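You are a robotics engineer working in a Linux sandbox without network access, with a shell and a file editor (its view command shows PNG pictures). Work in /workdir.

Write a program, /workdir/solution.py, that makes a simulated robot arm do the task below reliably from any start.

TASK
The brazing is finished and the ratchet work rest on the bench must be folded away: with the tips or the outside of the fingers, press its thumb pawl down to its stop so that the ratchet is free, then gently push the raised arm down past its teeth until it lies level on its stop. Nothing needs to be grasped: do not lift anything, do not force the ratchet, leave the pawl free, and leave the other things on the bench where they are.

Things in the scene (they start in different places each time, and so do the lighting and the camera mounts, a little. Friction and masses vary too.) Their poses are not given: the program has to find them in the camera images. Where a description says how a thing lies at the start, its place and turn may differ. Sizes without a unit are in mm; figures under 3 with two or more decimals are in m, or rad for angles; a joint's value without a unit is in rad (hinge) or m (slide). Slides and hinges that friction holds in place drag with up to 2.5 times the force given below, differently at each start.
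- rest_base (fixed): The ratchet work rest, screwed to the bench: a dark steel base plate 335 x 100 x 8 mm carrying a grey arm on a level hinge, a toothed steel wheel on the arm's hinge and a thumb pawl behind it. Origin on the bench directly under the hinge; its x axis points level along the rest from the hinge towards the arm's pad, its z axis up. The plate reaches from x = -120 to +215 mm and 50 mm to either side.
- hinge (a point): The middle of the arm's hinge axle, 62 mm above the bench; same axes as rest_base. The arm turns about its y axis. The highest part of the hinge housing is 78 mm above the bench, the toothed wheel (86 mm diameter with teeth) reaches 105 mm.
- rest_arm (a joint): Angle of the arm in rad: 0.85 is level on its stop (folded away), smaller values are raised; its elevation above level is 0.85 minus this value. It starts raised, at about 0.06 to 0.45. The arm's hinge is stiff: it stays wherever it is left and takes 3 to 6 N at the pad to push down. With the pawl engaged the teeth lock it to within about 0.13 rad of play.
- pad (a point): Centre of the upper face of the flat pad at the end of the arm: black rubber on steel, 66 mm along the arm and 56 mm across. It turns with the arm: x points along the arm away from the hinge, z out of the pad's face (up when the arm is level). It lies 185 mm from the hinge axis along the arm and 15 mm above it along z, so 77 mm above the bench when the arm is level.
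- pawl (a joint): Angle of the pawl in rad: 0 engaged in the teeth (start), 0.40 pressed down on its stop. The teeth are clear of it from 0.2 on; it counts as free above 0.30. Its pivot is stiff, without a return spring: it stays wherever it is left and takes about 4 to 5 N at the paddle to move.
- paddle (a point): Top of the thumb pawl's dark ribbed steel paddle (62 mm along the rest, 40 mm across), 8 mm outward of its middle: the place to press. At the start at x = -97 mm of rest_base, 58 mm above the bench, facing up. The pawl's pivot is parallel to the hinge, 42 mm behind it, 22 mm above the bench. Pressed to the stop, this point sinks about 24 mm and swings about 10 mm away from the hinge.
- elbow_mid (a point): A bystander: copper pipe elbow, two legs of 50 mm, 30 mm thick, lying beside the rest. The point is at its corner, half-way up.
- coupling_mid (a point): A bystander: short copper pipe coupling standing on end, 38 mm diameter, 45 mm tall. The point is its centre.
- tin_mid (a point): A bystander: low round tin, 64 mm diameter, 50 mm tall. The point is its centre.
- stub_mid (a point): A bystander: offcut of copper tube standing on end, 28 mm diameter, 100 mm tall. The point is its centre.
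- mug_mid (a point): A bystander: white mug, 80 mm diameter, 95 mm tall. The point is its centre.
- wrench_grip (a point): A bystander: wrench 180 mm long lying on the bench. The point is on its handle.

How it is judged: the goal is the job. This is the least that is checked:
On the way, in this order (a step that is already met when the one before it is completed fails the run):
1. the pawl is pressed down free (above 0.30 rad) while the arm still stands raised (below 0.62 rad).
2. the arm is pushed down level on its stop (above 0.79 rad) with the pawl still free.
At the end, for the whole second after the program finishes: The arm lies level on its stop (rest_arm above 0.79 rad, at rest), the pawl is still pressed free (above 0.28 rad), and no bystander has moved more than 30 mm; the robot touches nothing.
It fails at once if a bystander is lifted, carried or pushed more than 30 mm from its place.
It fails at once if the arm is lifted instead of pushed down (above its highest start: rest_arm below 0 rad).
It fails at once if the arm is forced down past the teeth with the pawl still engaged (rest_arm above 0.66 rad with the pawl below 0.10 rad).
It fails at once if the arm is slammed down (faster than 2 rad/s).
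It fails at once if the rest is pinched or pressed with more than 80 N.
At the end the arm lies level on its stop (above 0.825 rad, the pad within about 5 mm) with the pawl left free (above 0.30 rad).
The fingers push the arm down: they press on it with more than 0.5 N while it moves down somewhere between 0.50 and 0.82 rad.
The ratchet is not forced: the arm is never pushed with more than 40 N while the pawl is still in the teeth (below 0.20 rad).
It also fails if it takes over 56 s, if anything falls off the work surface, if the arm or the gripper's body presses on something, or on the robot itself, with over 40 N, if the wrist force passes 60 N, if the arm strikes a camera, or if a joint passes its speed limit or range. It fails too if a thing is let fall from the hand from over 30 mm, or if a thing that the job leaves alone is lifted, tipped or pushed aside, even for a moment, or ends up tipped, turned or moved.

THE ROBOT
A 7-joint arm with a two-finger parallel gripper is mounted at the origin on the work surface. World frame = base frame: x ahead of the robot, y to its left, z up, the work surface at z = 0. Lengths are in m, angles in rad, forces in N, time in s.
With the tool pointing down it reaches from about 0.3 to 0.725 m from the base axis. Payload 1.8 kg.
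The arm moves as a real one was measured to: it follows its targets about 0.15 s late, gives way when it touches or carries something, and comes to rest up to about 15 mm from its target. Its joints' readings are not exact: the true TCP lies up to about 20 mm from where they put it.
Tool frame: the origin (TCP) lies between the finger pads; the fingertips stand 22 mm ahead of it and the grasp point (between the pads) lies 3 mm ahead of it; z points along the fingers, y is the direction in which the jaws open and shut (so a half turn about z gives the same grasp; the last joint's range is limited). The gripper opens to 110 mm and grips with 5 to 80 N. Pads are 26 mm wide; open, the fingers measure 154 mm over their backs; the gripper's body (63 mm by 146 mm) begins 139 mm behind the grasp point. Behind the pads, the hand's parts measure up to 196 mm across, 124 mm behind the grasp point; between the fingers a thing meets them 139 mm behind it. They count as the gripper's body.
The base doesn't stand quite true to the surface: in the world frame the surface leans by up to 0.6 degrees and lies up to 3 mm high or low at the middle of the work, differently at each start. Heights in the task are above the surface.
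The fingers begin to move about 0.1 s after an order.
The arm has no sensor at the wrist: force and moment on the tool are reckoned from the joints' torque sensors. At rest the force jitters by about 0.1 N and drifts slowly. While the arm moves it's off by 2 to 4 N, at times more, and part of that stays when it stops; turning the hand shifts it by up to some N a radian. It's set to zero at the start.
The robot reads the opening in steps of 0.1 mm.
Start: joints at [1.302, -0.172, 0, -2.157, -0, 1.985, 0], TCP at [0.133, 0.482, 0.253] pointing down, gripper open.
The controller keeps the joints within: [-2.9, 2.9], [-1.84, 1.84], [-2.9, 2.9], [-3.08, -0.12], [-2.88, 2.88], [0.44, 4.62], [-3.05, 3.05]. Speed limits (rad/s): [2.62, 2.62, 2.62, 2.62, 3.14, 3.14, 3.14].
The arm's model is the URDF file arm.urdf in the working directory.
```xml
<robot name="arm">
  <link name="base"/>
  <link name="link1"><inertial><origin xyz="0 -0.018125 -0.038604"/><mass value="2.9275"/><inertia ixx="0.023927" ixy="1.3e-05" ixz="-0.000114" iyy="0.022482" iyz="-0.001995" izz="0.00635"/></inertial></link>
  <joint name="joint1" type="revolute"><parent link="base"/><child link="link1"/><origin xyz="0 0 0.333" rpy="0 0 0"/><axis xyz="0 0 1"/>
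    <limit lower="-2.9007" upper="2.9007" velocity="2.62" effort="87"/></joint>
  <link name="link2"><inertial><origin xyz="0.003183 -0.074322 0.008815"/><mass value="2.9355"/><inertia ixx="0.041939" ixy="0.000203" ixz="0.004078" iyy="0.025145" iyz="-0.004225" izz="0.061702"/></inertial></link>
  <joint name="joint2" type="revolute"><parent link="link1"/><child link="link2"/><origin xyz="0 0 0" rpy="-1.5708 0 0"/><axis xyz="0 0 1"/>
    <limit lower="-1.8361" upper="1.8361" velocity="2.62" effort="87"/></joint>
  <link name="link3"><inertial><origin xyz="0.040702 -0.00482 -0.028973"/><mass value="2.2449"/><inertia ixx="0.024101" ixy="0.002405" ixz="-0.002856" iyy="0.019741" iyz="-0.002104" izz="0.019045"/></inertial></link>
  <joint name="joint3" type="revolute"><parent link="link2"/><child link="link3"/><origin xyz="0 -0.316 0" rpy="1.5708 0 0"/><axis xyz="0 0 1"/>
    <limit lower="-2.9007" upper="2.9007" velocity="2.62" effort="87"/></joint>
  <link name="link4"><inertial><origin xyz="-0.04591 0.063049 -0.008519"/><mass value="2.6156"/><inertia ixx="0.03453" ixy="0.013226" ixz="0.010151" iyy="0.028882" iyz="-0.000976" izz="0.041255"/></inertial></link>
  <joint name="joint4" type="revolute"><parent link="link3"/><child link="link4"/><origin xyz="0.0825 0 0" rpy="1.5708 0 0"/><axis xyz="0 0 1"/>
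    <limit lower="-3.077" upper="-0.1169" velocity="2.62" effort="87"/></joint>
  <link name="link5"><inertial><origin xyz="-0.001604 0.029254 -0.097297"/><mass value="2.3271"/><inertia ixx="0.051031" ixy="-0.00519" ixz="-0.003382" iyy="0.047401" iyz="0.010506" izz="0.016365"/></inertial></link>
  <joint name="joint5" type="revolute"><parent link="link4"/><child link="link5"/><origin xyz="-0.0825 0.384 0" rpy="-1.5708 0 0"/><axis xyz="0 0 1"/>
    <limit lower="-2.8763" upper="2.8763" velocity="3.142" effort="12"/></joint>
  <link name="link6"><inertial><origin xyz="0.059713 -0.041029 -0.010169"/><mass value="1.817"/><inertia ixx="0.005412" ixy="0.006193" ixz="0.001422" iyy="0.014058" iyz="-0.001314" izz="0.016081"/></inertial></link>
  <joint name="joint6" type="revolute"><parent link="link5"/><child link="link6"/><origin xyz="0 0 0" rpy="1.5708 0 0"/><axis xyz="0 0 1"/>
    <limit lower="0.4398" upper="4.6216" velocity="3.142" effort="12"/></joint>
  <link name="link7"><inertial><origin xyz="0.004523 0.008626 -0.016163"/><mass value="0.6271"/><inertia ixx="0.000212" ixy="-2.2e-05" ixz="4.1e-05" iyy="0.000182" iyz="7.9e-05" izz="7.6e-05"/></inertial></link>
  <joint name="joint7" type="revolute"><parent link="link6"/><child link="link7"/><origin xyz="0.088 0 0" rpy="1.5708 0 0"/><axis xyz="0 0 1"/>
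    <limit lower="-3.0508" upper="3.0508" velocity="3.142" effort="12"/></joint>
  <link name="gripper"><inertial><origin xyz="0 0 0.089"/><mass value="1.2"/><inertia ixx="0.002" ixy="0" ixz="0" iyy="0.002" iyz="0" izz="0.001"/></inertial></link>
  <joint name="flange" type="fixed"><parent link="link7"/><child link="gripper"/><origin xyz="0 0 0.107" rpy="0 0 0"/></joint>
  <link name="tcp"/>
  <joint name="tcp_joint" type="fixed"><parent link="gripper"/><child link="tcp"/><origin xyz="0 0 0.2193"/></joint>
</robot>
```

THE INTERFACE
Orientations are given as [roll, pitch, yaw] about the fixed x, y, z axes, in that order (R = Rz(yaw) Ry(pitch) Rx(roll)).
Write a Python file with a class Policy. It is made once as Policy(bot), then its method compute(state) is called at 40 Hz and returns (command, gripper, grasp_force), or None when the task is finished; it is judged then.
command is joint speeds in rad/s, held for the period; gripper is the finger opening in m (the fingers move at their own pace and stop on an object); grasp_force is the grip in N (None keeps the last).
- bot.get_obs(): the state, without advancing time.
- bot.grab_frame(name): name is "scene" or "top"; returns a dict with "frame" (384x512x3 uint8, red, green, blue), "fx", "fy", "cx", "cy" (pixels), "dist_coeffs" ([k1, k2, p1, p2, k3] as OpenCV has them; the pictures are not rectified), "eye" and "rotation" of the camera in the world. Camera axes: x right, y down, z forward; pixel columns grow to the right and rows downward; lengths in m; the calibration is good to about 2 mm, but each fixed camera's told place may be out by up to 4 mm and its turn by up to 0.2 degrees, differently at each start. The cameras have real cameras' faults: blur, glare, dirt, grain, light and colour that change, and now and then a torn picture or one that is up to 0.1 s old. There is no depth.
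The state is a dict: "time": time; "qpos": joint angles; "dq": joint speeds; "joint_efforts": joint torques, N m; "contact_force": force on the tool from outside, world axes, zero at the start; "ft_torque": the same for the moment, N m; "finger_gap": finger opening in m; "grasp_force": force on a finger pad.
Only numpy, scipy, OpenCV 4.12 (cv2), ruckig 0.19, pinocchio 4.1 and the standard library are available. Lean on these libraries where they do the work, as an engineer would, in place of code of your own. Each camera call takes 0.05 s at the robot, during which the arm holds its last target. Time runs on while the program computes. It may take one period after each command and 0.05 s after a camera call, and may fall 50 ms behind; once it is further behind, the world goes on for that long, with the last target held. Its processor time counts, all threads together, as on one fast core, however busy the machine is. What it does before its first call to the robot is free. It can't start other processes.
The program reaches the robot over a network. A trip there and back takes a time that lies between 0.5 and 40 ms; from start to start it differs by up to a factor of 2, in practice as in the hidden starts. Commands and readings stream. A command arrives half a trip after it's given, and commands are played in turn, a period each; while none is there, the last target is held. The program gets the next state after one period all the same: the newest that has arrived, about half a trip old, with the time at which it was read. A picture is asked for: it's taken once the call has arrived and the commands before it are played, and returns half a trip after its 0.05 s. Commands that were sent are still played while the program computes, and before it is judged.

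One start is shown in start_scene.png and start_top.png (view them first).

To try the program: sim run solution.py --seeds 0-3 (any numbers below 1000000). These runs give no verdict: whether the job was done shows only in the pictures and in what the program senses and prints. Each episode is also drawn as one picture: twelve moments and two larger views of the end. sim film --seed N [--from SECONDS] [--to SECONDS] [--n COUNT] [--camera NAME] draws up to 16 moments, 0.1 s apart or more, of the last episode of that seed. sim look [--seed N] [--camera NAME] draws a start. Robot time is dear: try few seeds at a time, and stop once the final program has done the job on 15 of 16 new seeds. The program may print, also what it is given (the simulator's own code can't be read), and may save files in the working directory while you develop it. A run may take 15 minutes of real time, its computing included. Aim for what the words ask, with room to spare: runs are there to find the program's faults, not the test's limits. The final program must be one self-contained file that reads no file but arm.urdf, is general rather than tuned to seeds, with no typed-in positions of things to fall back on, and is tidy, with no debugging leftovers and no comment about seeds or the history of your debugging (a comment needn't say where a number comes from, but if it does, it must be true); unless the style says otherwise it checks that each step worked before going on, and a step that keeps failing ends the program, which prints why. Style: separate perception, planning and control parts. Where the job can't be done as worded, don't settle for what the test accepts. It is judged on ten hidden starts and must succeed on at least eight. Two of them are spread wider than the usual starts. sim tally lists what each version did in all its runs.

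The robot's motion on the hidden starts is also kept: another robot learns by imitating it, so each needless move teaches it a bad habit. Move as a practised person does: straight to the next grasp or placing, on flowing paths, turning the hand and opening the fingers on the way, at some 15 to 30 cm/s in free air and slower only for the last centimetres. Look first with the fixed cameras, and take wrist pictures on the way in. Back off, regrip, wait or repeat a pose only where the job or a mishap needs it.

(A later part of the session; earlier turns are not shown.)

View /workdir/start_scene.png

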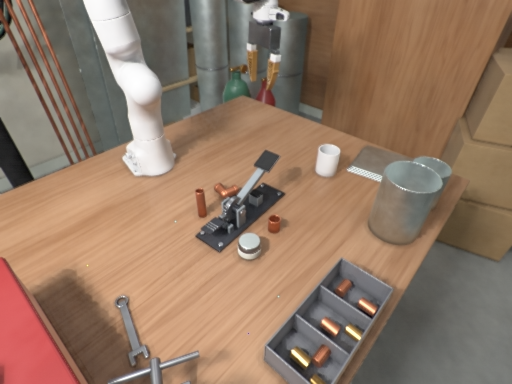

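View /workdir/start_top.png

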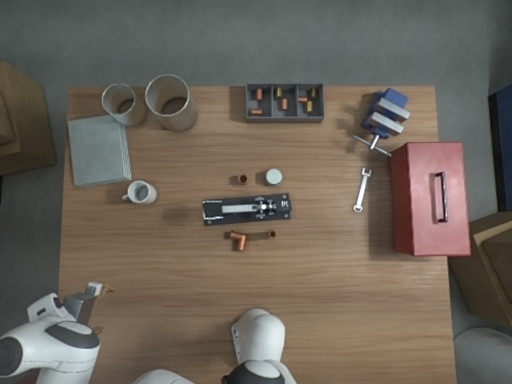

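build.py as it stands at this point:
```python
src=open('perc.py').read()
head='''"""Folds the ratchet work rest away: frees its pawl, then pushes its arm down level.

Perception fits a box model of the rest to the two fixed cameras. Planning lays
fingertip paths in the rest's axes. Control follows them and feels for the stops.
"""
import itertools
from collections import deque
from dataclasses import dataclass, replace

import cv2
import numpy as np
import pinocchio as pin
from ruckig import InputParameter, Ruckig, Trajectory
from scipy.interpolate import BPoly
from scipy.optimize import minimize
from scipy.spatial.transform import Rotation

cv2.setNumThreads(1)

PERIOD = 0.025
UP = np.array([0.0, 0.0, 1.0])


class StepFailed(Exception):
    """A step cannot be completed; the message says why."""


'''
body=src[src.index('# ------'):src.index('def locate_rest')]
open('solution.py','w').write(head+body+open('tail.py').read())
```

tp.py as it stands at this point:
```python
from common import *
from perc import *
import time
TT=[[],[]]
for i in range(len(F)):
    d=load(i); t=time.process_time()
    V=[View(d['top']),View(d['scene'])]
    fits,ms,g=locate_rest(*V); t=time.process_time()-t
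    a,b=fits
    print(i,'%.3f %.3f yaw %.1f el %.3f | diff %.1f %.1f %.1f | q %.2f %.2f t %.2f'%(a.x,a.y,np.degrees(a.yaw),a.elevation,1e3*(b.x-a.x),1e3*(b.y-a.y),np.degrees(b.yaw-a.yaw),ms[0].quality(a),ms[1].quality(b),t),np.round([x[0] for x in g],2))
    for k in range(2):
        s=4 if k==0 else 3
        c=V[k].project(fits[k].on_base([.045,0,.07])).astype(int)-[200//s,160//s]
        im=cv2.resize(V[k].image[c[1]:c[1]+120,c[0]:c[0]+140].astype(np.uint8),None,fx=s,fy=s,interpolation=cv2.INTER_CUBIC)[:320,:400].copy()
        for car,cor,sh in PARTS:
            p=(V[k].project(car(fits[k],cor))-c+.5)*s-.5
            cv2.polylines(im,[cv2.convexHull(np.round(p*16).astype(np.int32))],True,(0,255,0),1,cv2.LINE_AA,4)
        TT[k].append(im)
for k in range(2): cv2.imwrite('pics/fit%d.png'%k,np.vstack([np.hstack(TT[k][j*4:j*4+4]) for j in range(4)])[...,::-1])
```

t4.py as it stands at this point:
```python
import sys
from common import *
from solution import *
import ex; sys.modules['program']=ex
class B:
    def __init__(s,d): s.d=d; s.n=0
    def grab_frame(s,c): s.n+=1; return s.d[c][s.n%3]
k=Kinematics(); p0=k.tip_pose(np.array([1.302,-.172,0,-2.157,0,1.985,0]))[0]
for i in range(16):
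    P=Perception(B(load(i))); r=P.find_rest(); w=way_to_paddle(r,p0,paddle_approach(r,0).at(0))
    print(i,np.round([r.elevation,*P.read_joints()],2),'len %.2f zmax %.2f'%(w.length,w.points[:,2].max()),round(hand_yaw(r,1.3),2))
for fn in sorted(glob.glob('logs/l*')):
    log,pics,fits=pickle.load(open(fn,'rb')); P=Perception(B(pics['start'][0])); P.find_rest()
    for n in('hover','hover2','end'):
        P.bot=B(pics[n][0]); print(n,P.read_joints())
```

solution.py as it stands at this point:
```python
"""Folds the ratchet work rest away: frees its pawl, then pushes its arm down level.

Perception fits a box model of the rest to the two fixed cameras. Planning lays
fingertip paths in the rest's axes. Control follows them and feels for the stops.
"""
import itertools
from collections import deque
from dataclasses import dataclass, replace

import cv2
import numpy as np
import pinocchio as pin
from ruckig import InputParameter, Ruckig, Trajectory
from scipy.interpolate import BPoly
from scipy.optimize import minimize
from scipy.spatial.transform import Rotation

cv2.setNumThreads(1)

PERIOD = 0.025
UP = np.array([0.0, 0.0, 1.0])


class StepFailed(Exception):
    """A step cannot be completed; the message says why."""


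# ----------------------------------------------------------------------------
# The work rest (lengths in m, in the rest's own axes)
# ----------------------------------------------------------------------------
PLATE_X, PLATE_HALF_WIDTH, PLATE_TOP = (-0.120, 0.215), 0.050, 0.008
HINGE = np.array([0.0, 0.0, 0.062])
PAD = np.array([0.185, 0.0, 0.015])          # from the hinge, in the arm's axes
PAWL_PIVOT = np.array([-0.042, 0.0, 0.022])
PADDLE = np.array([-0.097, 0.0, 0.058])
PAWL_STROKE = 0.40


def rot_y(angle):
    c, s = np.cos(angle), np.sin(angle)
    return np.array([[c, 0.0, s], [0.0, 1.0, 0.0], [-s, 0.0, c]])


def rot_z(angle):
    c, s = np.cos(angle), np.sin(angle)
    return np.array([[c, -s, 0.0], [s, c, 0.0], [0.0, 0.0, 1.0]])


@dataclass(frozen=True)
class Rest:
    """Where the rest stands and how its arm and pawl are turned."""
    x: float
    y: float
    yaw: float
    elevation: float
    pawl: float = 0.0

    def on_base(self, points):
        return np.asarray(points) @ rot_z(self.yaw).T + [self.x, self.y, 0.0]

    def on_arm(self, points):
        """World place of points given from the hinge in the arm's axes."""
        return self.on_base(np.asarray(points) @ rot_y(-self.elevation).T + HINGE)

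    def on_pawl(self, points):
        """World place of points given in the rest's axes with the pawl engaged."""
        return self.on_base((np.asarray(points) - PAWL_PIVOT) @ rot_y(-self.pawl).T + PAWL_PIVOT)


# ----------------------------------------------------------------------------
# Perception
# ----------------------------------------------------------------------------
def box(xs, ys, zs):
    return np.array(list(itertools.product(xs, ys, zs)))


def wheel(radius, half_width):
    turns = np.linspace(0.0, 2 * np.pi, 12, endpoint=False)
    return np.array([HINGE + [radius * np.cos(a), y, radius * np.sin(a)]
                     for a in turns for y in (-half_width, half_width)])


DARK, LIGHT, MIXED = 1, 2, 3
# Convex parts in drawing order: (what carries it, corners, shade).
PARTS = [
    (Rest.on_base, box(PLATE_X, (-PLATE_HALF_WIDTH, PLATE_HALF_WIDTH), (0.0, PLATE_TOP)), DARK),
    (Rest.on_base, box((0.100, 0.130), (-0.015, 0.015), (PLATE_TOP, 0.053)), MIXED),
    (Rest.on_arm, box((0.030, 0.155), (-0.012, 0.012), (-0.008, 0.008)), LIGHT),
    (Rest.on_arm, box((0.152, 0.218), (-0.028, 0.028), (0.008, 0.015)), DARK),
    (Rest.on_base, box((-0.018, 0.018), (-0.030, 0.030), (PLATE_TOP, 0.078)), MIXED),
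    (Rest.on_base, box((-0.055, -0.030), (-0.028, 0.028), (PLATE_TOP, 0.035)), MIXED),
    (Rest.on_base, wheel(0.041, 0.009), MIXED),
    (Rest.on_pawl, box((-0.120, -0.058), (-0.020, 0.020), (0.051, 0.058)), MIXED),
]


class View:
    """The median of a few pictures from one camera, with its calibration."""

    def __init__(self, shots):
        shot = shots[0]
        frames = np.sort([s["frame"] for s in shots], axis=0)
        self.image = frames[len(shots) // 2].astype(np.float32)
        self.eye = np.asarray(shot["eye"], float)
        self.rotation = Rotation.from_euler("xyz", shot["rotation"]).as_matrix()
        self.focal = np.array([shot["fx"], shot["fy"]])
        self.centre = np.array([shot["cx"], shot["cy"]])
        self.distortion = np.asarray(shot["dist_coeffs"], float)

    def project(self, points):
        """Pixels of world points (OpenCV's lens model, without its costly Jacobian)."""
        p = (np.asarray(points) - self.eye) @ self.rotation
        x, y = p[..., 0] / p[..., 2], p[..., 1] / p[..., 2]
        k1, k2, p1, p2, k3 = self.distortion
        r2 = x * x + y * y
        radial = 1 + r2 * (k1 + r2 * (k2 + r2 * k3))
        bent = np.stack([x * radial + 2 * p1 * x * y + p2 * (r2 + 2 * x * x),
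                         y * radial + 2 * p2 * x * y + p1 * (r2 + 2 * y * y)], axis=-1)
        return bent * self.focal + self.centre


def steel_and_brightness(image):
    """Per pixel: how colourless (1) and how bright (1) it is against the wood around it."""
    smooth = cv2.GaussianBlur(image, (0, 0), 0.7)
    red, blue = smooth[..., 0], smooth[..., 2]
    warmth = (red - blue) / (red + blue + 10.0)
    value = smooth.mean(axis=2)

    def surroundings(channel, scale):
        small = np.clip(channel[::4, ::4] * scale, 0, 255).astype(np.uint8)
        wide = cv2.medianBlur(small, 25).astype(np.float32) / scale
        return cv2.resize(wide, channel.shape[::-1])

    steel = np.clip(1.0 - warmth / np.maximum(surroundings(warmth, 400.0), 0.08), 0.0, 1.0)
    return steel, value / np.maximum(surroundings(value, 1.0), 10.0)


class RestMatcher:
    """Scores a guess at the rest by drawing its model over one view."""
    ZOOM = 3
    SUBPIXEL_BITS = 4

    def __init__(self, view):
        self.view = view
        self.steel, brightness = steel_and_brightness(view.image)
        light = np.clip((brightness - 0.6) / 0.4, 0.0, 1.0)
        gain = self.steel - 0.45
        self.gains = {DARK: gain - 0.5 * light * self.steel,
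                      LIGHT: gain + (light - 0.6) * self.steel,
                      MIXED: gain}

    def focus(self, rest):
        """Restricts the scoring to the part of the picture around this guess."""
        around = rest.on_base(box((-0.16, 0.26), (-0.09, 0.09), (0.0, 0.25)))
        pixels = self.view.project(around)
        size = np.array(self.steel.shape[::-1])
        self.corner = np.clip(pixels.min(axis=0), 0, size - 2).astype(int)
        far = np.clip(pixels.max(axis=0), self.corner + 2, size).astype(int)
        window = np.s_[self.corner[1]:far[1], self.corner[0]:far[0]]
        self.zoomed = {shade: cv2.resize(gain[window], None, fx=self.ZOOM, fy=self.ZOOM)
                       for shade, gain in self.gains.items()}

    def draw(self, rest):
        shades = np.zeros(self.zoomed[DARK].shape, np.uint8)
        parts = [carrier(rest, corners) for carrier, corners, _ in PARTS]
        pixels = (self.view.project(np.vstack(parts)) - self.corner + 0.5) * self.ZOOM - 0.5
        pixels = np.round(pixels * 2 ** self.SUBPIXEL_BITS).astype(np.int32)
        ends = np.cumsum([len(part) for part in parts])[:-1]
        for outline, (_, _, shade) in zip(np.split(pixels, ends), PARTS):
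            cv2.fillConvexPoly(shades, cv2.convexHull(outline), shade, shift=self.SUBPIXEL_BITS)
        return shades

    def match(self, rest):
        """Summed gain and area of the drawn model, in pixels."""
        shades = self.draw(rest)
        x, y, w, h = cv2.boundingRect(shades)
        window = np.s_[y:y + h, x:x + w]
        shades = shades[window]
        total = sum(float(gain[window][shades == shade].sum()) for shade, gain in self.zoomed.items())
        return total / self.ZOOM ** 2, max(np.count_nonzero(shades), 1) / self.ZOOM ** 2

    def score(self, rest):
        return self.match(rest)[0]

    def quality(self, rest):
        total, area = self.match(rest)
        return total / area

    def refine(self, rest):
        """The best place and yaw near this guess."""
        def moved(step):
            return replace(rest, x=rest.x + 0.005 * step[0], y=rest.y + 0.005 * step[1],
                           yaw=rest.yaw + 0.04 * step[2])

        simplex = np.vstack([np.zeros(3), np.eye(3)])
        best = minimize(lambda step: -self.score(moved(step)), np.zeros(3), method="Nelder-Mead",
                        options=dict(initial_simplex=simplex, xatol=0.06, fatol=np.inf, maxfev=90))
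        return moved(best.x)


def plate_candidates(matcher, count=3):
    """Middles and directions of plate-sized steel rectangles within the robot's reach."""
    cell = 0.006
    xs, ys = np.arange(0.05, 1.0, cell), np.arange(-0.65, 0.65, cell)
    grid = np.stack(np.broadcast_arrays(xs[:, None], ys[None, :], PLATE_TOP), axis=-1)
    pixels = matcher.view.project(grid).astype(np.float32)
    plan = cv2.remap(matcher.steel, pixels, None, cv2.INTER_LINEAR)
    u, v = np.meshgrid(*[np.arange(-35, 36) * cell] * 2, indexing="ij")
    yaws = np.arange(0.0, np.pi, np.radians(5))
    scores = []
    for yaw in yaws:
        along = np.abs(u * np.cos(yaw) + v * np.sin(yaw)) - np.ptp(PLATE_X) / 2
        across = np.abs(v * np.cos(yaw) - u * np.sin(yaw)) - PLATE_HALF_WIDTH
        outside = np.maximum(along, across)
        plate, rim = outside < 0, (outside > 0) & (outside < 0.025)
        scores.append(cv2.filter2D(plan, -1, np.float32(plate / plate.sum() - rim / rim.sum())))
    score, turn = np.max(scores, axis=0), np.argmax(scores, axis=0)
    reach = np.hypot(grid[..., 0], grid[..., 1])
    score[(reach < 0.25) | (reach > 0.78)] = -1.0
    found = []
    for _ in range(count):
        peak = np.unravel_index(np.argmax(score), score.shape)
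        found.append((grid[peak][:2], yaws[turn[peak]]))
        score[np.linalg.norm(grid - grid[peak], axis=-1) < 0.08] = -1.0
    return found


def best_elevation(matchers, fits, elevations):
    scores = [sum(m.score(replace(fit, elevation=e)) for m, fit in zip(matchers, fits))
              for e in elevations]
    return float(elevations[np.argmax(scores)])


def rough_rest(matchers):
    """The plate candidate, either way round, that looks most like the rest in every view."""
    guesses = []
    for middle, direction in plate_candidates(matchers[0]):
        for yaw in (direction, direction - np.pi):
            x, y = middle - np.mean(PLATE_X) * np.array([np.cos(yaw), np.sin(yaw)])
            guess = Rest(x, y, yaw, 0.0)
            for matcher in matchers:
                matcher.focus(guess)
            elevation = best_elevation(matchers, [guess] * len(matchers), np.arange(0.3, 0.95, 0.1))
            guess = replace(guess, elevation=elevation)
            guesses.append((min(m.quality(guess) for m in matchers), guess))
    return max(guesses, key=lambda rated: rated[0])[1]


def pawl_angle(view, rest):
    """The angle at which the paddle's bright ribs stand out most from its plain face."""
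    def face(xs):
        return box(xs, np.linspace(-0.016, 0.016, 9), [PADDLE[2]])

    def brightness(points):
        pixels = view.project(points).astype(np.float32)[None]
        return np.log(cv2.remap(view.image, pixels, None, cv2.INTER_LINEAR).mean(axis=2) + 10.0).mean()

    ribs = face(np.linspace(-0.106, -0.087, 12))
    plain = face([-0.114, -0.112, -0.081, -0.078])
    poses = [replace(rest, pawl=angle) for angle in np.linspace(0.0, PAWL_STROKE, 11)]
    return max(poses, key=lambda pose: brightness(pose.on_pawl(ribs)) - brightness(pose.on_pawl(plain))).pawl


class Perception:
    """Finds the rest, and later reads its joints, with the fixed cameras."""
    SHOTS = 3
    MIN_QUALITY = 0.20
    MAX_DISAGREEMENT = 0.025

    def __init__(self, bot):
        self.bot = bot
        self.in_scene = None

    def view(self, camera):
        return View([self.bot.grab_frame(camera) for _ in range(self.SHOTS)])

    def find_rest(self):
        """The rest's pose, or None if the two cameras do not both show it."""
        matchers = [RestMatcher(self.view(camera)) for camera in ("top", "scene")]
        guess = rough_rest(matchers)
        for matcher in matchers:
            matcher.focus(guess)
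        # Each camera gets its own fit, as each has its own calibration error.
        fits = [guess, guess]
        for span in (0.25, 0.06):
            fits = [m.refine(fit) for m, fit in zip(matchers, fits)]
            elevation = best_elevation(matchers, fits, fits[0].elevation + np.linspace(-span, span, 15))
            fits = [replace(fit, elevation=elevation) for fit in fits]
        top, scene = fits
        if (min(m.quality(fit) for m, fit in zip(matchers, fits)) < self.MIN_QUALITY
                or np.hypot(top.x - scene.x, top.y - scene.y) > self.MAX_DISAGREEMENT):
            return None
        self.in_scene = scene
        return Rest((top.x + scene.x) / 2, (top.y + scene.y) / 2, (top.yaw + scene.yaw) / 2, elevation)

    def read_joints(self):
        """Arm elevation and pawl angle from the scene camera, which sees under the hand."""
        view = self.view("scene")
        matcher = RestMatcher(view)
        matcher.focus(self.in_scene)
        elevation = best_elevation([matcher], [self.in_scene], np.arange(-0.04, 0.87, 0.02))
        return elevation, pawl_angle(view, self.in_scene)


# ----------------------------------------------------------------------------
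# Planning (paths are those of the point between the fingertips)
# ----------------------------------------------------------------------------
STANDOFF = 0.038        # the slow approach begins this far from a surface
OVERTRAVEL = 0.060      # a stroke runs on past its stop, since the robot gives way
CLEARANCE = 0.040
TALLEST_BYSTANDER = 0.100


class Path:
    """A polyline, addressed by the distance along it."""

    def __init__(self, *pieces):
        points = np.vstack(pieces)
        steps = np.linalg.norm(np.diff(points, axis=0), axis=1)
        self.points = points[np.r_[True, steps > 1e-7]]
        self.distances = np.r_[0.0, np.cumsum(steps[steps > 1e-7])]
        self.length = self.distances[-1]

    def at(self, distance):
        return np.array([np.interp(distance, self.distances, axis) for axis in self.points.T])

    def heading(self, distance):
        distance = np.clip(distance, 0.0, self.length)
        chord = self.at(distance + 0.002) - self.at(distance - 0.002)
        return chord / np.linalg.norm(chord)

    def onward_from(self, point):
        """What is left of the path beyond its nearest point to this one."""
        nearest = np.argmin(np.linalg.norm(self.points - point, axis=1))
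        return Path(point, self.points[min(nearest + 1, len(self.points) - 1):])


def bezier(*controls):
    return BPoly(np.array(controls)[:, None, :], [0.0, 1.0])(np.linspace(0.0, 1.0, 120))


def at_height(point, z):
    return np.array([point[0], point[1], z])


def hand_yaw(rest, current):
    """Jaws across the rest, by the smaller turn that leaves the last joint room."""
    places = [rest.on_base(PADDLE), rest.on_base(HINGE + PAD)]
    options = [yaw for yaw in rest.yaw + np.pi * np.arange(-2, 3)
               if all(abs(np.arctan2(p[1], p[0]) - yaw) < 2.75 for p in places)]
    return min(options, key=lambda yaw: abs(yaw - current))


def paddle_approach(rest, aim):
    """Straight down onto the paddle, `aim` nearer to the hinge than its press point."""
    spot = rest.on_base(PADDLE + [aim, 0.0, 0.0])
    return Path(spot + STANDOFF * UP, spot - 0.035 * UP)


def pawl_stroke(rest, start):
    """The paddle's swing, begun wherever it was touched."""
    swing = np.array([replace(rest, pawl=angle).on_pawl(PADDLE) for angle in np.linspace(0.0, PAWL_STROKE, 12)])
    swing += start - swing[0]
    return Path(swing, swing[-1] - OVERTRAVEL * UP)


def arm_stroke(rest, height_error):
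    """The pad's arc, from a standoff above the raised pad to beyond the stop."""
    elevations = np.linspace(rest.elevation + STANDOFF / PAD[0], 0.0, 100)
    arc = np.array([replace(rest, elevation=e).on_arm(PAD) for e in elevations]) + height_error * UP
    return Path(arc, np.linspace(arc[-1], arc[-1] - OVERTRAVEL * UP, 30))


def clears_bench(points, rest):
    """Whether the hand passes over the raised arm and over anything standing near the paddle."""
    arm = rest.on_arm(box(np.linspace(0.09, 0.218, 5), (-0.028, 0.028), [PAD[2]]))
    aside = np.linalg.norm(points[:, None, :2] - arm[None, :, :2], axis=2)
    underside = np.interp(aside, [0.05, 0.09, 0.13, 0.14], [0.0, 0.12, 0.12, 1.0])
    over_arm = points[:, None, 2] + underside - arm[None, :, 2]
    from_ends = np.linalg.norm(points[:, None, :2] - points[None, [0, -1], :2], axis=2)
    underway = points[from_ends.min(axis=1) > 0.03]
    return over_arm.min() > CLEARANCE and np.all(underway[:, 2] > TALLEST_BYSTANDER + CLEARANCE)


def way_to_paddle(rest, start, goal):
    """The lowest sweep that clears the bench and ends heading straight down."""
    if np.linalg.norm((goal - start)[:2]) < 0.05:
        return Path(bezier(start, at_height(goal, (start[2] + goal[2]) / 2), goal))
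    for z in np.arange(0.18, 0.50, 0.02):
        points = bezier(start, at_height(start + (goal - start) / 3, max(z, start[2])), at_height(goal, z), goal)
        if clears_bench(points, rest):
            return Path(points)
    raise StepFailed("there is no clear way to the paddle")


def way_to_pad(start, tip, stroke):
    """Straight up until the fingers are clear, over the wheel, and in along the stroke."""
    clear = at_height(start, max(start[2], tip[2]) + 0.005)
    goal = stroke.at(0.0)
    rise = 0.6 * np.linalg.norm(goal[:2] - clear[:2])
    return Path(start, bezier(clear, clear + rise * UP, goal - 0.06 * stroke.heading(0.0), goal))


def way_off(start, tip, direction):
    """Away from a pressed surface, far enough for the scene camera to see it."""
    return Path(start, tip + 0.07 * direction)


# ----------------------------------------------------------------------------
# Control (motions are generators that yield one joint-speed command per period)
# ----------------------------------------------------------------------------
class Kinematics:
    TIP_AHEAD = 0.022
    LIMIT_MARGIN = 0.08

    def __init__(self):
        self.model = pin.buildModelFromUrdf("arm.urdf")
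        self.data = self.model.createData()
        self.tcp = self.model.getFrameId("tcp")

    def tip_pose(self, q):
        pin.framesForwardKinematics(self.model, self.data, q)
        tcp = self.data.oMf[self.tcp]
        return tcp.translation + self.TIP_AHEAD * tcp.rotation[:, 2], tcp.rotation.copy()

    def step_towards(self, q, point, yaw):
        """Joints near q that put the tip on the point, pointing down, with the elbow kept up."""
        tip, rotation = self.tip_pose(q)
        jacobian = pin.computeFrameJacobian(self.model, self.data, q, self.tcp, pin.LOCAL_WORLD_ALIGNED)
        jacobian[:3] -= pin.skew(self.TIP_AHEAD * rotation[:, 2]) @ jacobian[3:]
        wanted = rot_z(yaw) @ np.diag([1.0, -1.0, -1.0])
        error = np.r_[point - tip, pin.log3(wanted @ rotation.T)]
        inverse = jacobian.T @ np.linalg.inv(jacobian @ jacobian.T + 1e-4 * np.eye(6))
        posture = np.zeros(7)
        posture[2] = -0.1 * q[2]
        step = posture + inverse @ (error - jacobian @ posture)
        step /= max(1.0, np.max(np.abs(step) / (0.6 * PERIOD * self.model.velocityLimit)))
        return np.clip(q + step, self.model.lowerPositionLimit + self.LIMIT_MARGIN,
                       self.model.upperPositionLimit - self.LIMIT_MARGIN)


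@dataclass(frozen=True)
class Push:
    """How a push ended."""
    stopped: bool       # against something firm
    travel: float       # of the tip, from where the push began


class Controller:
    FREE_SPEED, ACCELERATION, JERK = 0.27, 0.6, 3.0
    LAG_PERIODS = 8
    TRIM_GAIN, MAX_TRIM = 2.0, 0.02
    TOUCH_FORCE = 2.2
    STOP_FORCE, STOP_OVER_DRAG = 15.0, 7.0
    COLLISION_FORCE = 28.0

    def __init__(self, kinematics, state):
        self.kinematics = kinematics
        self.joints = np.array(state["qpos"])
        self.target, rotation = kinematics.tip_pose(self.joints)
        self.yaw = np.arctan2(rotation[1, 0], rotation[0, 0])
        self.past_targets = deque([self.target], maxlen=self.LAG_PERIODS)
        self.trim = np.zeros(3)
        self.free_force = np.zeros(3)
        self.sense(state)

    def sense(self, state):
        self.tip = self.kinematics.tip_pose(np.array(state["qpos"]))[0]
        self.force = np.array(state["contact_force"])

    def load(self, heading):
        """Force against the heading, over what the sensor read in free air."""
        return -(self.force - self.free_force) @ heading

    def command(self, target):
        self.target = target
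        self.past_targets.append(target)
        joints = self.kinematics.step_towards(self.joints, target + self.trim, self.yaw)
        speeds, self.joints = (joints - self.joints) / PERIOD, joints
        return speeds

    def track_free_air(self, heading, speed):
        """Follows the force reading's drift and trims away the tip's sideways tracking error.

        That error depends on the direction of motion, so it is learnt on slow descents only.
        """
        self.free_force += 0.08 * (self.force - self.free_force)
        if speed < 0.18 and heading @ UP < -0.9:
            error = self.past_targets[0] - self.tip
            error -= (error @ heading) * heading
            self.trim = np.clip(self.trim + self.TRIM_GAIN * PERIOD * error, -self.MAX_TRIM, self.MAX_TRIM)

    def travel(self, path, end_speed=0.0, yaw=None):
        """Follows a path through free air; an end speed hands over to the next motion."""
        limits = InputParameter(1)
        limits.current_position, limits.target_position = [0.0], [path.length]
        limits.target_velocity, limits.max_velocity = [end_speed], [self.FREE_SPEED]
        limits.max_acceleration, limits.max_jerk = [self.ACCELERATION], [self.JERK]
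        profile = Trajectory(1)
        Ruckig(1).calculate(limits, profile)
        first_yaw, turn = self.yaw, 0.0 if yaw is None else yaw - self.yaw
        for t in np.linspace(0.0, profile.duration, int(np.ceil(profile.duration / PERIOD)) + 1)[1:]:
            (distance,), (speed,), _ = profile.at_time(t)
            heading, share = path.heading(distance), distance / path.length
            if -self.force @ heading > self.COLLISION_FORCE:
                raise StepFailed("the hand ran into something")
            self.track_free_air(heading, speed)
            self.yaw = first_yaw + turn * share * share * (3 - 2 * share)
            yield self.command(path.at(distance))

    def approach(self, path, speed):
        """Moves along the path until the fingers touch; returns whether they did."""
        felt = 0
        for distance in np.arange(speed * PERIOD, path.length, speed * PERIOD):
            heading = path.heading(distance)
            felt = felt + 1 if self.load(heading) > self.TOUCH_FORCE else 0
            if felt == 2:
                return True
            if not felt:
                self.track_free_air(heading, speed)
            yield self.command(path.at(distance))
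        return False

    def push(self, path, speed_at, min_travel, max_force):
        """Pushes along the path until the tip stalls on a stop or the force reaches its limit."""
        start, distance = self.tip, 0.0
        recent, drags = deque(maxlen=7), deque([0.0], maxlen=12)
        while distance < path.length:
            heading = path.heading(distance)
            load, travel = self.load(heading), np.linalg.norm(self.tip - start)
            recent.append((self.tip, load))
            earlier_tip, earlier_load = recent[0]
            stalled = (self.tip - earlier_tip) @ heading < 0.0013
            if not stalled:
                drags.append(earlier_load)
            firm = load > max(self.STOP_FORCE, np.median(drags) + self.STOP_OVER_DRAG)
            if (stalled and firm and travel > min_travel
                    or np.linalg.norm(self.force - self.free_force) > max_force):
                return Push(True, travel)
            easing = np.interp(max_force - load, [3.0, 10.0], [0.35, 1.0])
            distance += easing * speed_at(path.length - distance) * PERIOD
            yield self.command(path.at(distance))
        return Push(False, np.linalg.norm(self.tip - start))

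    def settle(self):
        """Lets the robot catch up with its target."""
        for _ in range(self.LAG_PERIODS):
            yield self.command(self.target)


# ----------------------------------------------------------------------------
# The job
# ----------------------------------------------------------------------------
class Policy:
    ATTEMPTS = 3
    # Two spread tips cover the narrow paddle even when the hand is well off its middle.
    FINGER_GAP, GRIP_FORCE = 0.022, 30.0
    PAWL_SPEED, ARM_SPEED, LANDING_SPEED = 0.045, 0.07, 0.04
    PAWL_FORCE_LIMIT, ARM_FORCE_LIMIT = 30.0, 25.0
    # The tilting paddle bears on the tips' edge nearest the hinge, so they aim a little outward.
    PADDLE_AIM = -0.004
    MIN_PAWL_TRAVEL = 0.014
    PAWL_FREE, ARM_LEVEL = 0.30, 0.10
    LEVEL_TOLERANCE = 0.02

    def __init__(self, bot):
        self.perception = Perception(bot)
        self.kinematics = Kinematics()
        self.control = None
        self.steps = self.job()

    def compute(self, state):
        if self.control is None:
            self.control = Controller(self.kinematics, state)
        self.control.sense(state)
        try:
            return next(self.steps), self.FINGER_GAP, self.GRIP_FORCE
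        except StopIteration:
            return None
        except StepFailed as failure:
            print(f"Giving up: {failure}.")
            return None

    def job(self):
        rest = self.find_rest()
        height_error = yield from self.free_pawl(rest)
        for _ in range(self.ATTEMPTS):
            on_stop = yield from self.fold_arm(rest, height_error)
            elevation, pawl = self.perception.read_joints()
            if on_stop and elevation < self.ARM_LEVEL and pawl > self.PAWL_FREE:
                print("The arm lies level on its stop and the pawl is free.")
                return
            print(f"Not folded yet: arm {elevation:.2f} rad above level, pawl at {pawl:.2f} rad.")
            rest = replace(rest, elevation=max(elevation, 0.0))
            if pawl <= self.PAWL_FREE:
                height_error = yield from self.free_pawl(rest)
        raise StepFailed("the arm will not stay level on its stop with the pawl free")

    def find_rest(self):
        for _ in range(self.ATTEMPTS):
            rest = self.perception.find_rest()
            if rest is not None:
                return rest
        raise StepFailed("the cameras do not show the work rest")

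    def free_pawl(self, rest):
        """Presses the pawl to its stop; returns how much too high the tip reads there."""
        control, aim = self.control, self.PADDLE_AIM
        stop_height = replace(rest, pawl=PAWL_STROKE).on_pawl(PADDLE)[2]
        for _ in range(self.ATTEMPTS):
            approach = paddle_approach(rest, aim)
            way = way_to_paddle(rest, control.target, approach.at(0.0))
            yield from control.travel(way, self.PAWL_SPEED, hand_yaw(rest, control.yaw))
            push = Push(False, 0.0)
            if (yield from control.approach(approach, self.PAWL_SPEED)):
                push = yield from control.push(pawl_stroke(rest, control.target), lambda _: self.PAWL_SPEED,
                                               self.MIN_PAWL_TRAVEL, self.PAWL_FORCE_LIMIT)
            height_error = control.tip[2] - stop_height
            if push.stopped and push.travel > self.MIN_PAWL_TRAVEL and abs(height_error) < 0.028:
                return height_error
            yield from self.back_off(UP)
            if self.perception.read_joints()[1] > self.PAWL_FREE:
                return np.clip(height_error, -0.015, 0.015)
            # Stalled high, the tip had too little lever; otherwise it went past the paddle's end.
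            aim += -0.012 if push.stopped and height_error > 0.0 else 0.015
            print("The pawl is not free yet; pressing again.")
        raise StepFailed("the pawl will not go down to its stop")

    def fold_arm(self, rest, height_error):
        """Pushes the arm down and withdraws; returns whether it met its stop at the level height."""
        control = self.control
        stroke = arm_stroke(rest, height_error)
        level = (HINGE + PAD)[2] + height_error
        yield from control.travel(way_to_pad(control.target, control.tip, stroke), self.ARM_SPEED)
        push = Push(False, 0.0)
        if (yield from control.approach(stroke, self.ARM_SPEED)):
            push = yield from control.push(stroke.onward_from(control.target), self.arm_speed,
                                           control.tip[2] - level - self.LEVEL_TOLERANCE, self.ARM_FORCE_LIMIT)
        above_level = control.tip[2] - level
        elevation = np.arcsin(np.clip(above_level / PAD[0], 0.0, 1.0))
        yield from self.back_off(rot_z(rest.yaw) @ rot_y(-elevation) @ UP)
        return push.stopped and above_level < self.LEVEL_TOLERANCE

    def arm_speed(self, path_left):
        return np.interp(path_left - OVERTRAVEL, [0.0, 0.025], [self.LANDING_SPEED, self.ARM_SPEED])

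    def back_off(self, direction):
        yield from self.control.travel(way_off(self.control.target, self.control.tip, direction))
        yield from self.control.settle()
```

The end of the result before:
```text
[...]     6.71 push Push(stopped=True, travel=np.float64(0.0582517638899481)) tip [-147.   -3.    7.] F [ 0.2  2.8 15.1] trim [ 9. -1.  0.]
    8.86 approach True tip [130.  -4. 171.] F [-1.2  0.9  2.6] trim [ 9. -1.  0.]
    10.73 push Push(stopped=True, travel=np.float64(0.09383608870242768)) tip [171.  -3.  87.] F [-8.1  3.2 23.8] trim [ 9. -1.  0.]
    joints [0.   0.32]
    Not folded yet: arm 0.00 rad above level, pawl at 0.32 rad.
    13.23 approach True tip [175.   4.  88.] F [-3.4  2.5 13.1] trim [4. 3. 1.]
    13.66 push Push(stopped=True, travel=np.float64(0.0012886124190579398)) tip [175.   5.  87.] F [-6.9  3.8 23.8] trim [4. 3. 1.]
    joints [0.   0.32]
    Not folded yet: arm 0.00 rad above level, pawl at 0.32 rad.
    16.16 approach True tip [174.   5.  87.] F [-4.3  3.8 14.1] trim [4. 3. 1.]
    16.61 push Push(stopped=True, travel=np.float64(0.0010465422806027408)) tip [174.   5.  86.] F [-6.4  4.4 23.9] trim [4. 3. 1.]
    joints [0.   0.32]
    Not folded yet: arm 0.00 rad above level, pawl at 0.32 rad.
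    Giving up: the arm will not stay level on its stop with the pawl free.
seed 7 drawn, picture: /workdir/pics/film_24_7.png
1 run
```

```bash
cd /workdir; python3 - <<'E'
s=open('tail.py').read()
def rep(a,b):
    global s
    assert s.count(a)==1,a
    s=s.replace(a,b)
rep('''            if push.stopped and push.travel > self.MIN_PAWL_TRAVEL and abs(height_error) < 0.028:
                return height_error
            yield from self.back_off(UP)
            if self.perception.read_joints()[1] > self.PAWL_FREE:
                return np.clip(height_error, -0.015, 0.015)
            # Stalled high, the tip had too little lever; otherwise it went past the paddle's end.
            aim += -0.012 if push.stopped and height_error > 0.0 else 0.015
''','''            missed = not push.stopped or push.travel > self.MAX_PAWL_TRAVEL or height_error < -0.02
            if not missed and push.travel > self.MIN_PAWL_TRAVEL:
                return height_error
            yield from self.back_off(UP)
            if self.perception.read_joints()[1] > self.PAWL_ON_STOP:
                return 0.0 if missed else height_error
            # The tips either went past the paddle's end or stalled with too little lever.
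            aim += 0.018 if missed else -0.012
''')
rep("MIN_PAWL_TRAVEL = 0.014","MIN_PAWL_TRAVEL, MAX_PAWL_TRAVEL = 0.014, 0.036")
rep("PAWL_FREE, ARM_LEVEL = 0.30, 0.10\n    LEVEL_TOLERANCE = 0.02","PAWL_FREE, PAWL_ON_STOP, ARM_LEVEL = 0.30, 0.34, 0.10")
rep("control.tip[2] - level - self.LEVEL_TOLERANCE","control.tip[2] - level - 0.02")
rep('''        above_level = control.tip[2] - level
        elevation = np.arcsin(np.clip(above_level / PAD[0], 0.0, 1.0))''','''        elevation = np.arcsin(np.clip((control.tip[2] - level) / PAD[0], 0.0, 1.0))''')
rep("return push.stopped and above_level < self.LEVEL_TOLERANCE","return push.stopped")
rep("whether it met its stop at the level height","whether it came up against something firm")
s=s.replace("on_stop = yield","stopped = yield").replace("if on_stop and","if stopped and")
rep("MIN_QUALITY = 0.20","MIN_QUALITY = 0.17")
open('tail.py','w').write(s)
s=open('perc.py').read()
rep('''    value = smooth.mean(axis=2)
''','''    # The picture's greys take on the light's colour; they are its least warm parts.
    warmth -= np.percentile(warmth[::4, ::4], 15)
    value = smooth.mean(axis=2)
''')
open('perc.py','w').write(s)
E
python3 build.py; cat solution.py devtail.py > dev.py; python3 tp.py | cut -c1-130; python3 t5.py; python3 t4.py | tail -6; (cat dev.py; echo "Policy.PADDLE_AIM=-0.040") > mis2.py;  sim run mis2.py --seeds 7
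```

```text
0 0.444 0.045 yaw 110.3 el 0.400 | diff 2.0 -6.2 0.5 | q 0.47 0.49 t 0.27 [0.47 0.35 0.2  0.22 0.19 0.19]
1 0.622 -0.081 yaw 62.1 el 0.547 | diff -11.0 2.4 -1.3 | q 0.40 0.48 t 0.26 [0.39 0.25 0.13 0.13 0.07 0.03]
2 0.625 -0.049 yaw 72.5 el 0.747 | diff -8.7 -0.4 -0.6 | q 0.43 0.47 t 0.26 [0.41 0.25 0.12 0.13 0.06 0.1 ]
3 0.484 -0.040 yaw 110.4 el 0.464 | diff -0.8 -0.7 1.0 | q 0.45 0.47 t 0.24 [0.43 0.28 0.13 0.14 0.18 0.17]
4 0.624 -0.104 yaw 86.3 el 0.656 | diff -6.8 5.0 1.0 | q 0.44 0.50 t 0.27 [0.42 0.28 0.18 0.14 0.12 0.1 ]
5 0.554 -0.067 yaw 65.1 el 0.717 | diff -1.5 -0.6 2.4 | q 0.46 0.42 t 0.25 [0.4  0.26 0.11 0.09 0.14 0.13]
6 0.484 0.061 yaw 97.3 el 0.456 | diff -4.0 6.2 0.5 | q 0.46 0.49 t 0.22 [0.45 0.3  0.12 0.14 0.17 0.13]
7 0.556 -0.064 yaw 78.6 el 0.530 | diff -4.5 1.5 -1.4 | q 0.43 0.48 t 0.24 [0.41 0.29 0.12 0.15 0.18 0.12]
8 0.510 -0.155 yaw 70.4 el 0.500 | diff 2.1 0.3 -0.2 | q 0.48 0.46 t 0.24 [0.45 0.28 0.17 0.08 0.15 0.13]
9 0.500 0.024 yaw 96.9 el 0.720 | diff -9.8 1.4 1.0 | q 0.46 0.49 t 0.24 [0.42 0.28 0.12 0.11 0.14 0.14]
10 0.502 -0.164 yaw 62.0 el 0.500 | diff -1.6 5.4 0.4 | q 0.47 0.48 t 0.24 [0.44 0.27 0.2  0.11 0.11 0.1 ]
11 0.500 -0.136 yaw 68.5 el 0.700 | diff -0.3 -1.7 -0.1 | q 0.35 0.46 t 0.24 [0.35 0.27 0.16 0.12 0.11 0.09]
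12 0.462 -0.053 yaw 78.6 el 0.691 | diff 3.2 -5.8 0.6 | q 0.44 0.47 t 0.23 [0.43 0.29 0.15 0.1  0.16 0.16]
13 0.603 -0.094 yaw 80.2 el 0.700 | diff -7.4 1.4 0.6 | q 0.43 0.47 t 0.24 [0.43 0.29 0.14 0.11 0.12 0.12]
14 0.623 -0.143 yaw 85.5 el 0.747 | diff -4.5 0.0 -0.5 | q 0.42 0.45 t 0.23 [0.41 0.28 0.11 0.1  0.14 0.11]
15 0.499 -0.022 yaw 52.2 el 0.474 | diff 1.4 -5.0 0.2 | q 0.45 0.43 t 0.23 [0.4  0.26 0.17 0.13 0.14 0.06]
none 1 {'scene': (array([0.85929462, 1.01458901, 0.97854208]), 62.09883111810708, array([284.91589619, 243.32473301]), 0.6155385370704485), 'top': (array([0.47750492, 0.60495295, 0.5699439 ]), 98.28141512245058, array([271.99311295, 198.69790206]), 0.824560397574597)}
none 2 {'scene': (array([0.89456403, 0.87256672, 0.80614343]), 66.32356451249176, array([207.13080082, 168.57690733]), 1.1308232365941548), 'top': (array([0.79086763, 0.7869456 , 0.99947533]), 81.98721192614273, array([264.52636071, 136.28054426]), 0.9093403651620344)}
none 11 {'scene': (array([0.72531947, 0.9348082 , 0.82150449]), 71.99256446955629, array([241.46176379, 252.96767204]), 0.3547274900188871), 'top': (array([1.18679007, 1.05865144, 1.05617223]), 105.54403130907373, array([295.76301641, 195.0963156 ]), 0.5364410324481039)}
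3 [[8.9000e-01 1.9400e+00 0.0000e+00]
 [2.8678e+02 2.1873e+02 2.4000e-01]
 [2.8961e+02 2.5699e+02 4.0000e-01]]
[ 13.2 300.9 -44.1   2.5] 135
hover (0.5399999999999999, np.float64(0.04))
hover2 (0.52, np.float64(0.4))
end (0.019999999999999997, np.float64(0.4))
hover (0.62, np.float64(0.0))
hover2 (0.64, np.float64(0.4))
end (0.0, np.float64(0.4))
seed 7: ran (15.14 s, 0.2 s of it while the program computed)
  peaks (forces smoothed over 0.04 s; joint_speed as a share of its limit): {'wrist_N': 21.43, 'joint_speed': 0.26}
  printed:
    rest [ 0.554 -0.064  1.36   0.53   0.   ]
    5.16 approach True tip [-136.   -2.   65.] F [-0.   1.1  5.4] trim [ 9. -1.  0.]
    6.73 push Push(stopped=True, travel=np.float64(0.05842813803782199)) tip [-147.   -3.    7.] F [-0.5  3.  15.3] trim [ 9. -1.  0.]
    joints [0.52 0.36]
    10.58 approach True tip [144.   0. 180.] F [-2.1  0.2  2.3] trim [ 9. -1.  0.]
    12.38 push Push(stopped=True, travel=np.float64(0.09880015957433719)) tip [179.  -2.  87.] F [-5.6  1.6 15.9] trim [ 9. -1.  0.]
    joints [0.   0.36]
    The arm lies level on its stop and the pawl is free.
seed 7 drawn, picture: /workdir/pics/film_25_7.png
1 run
```

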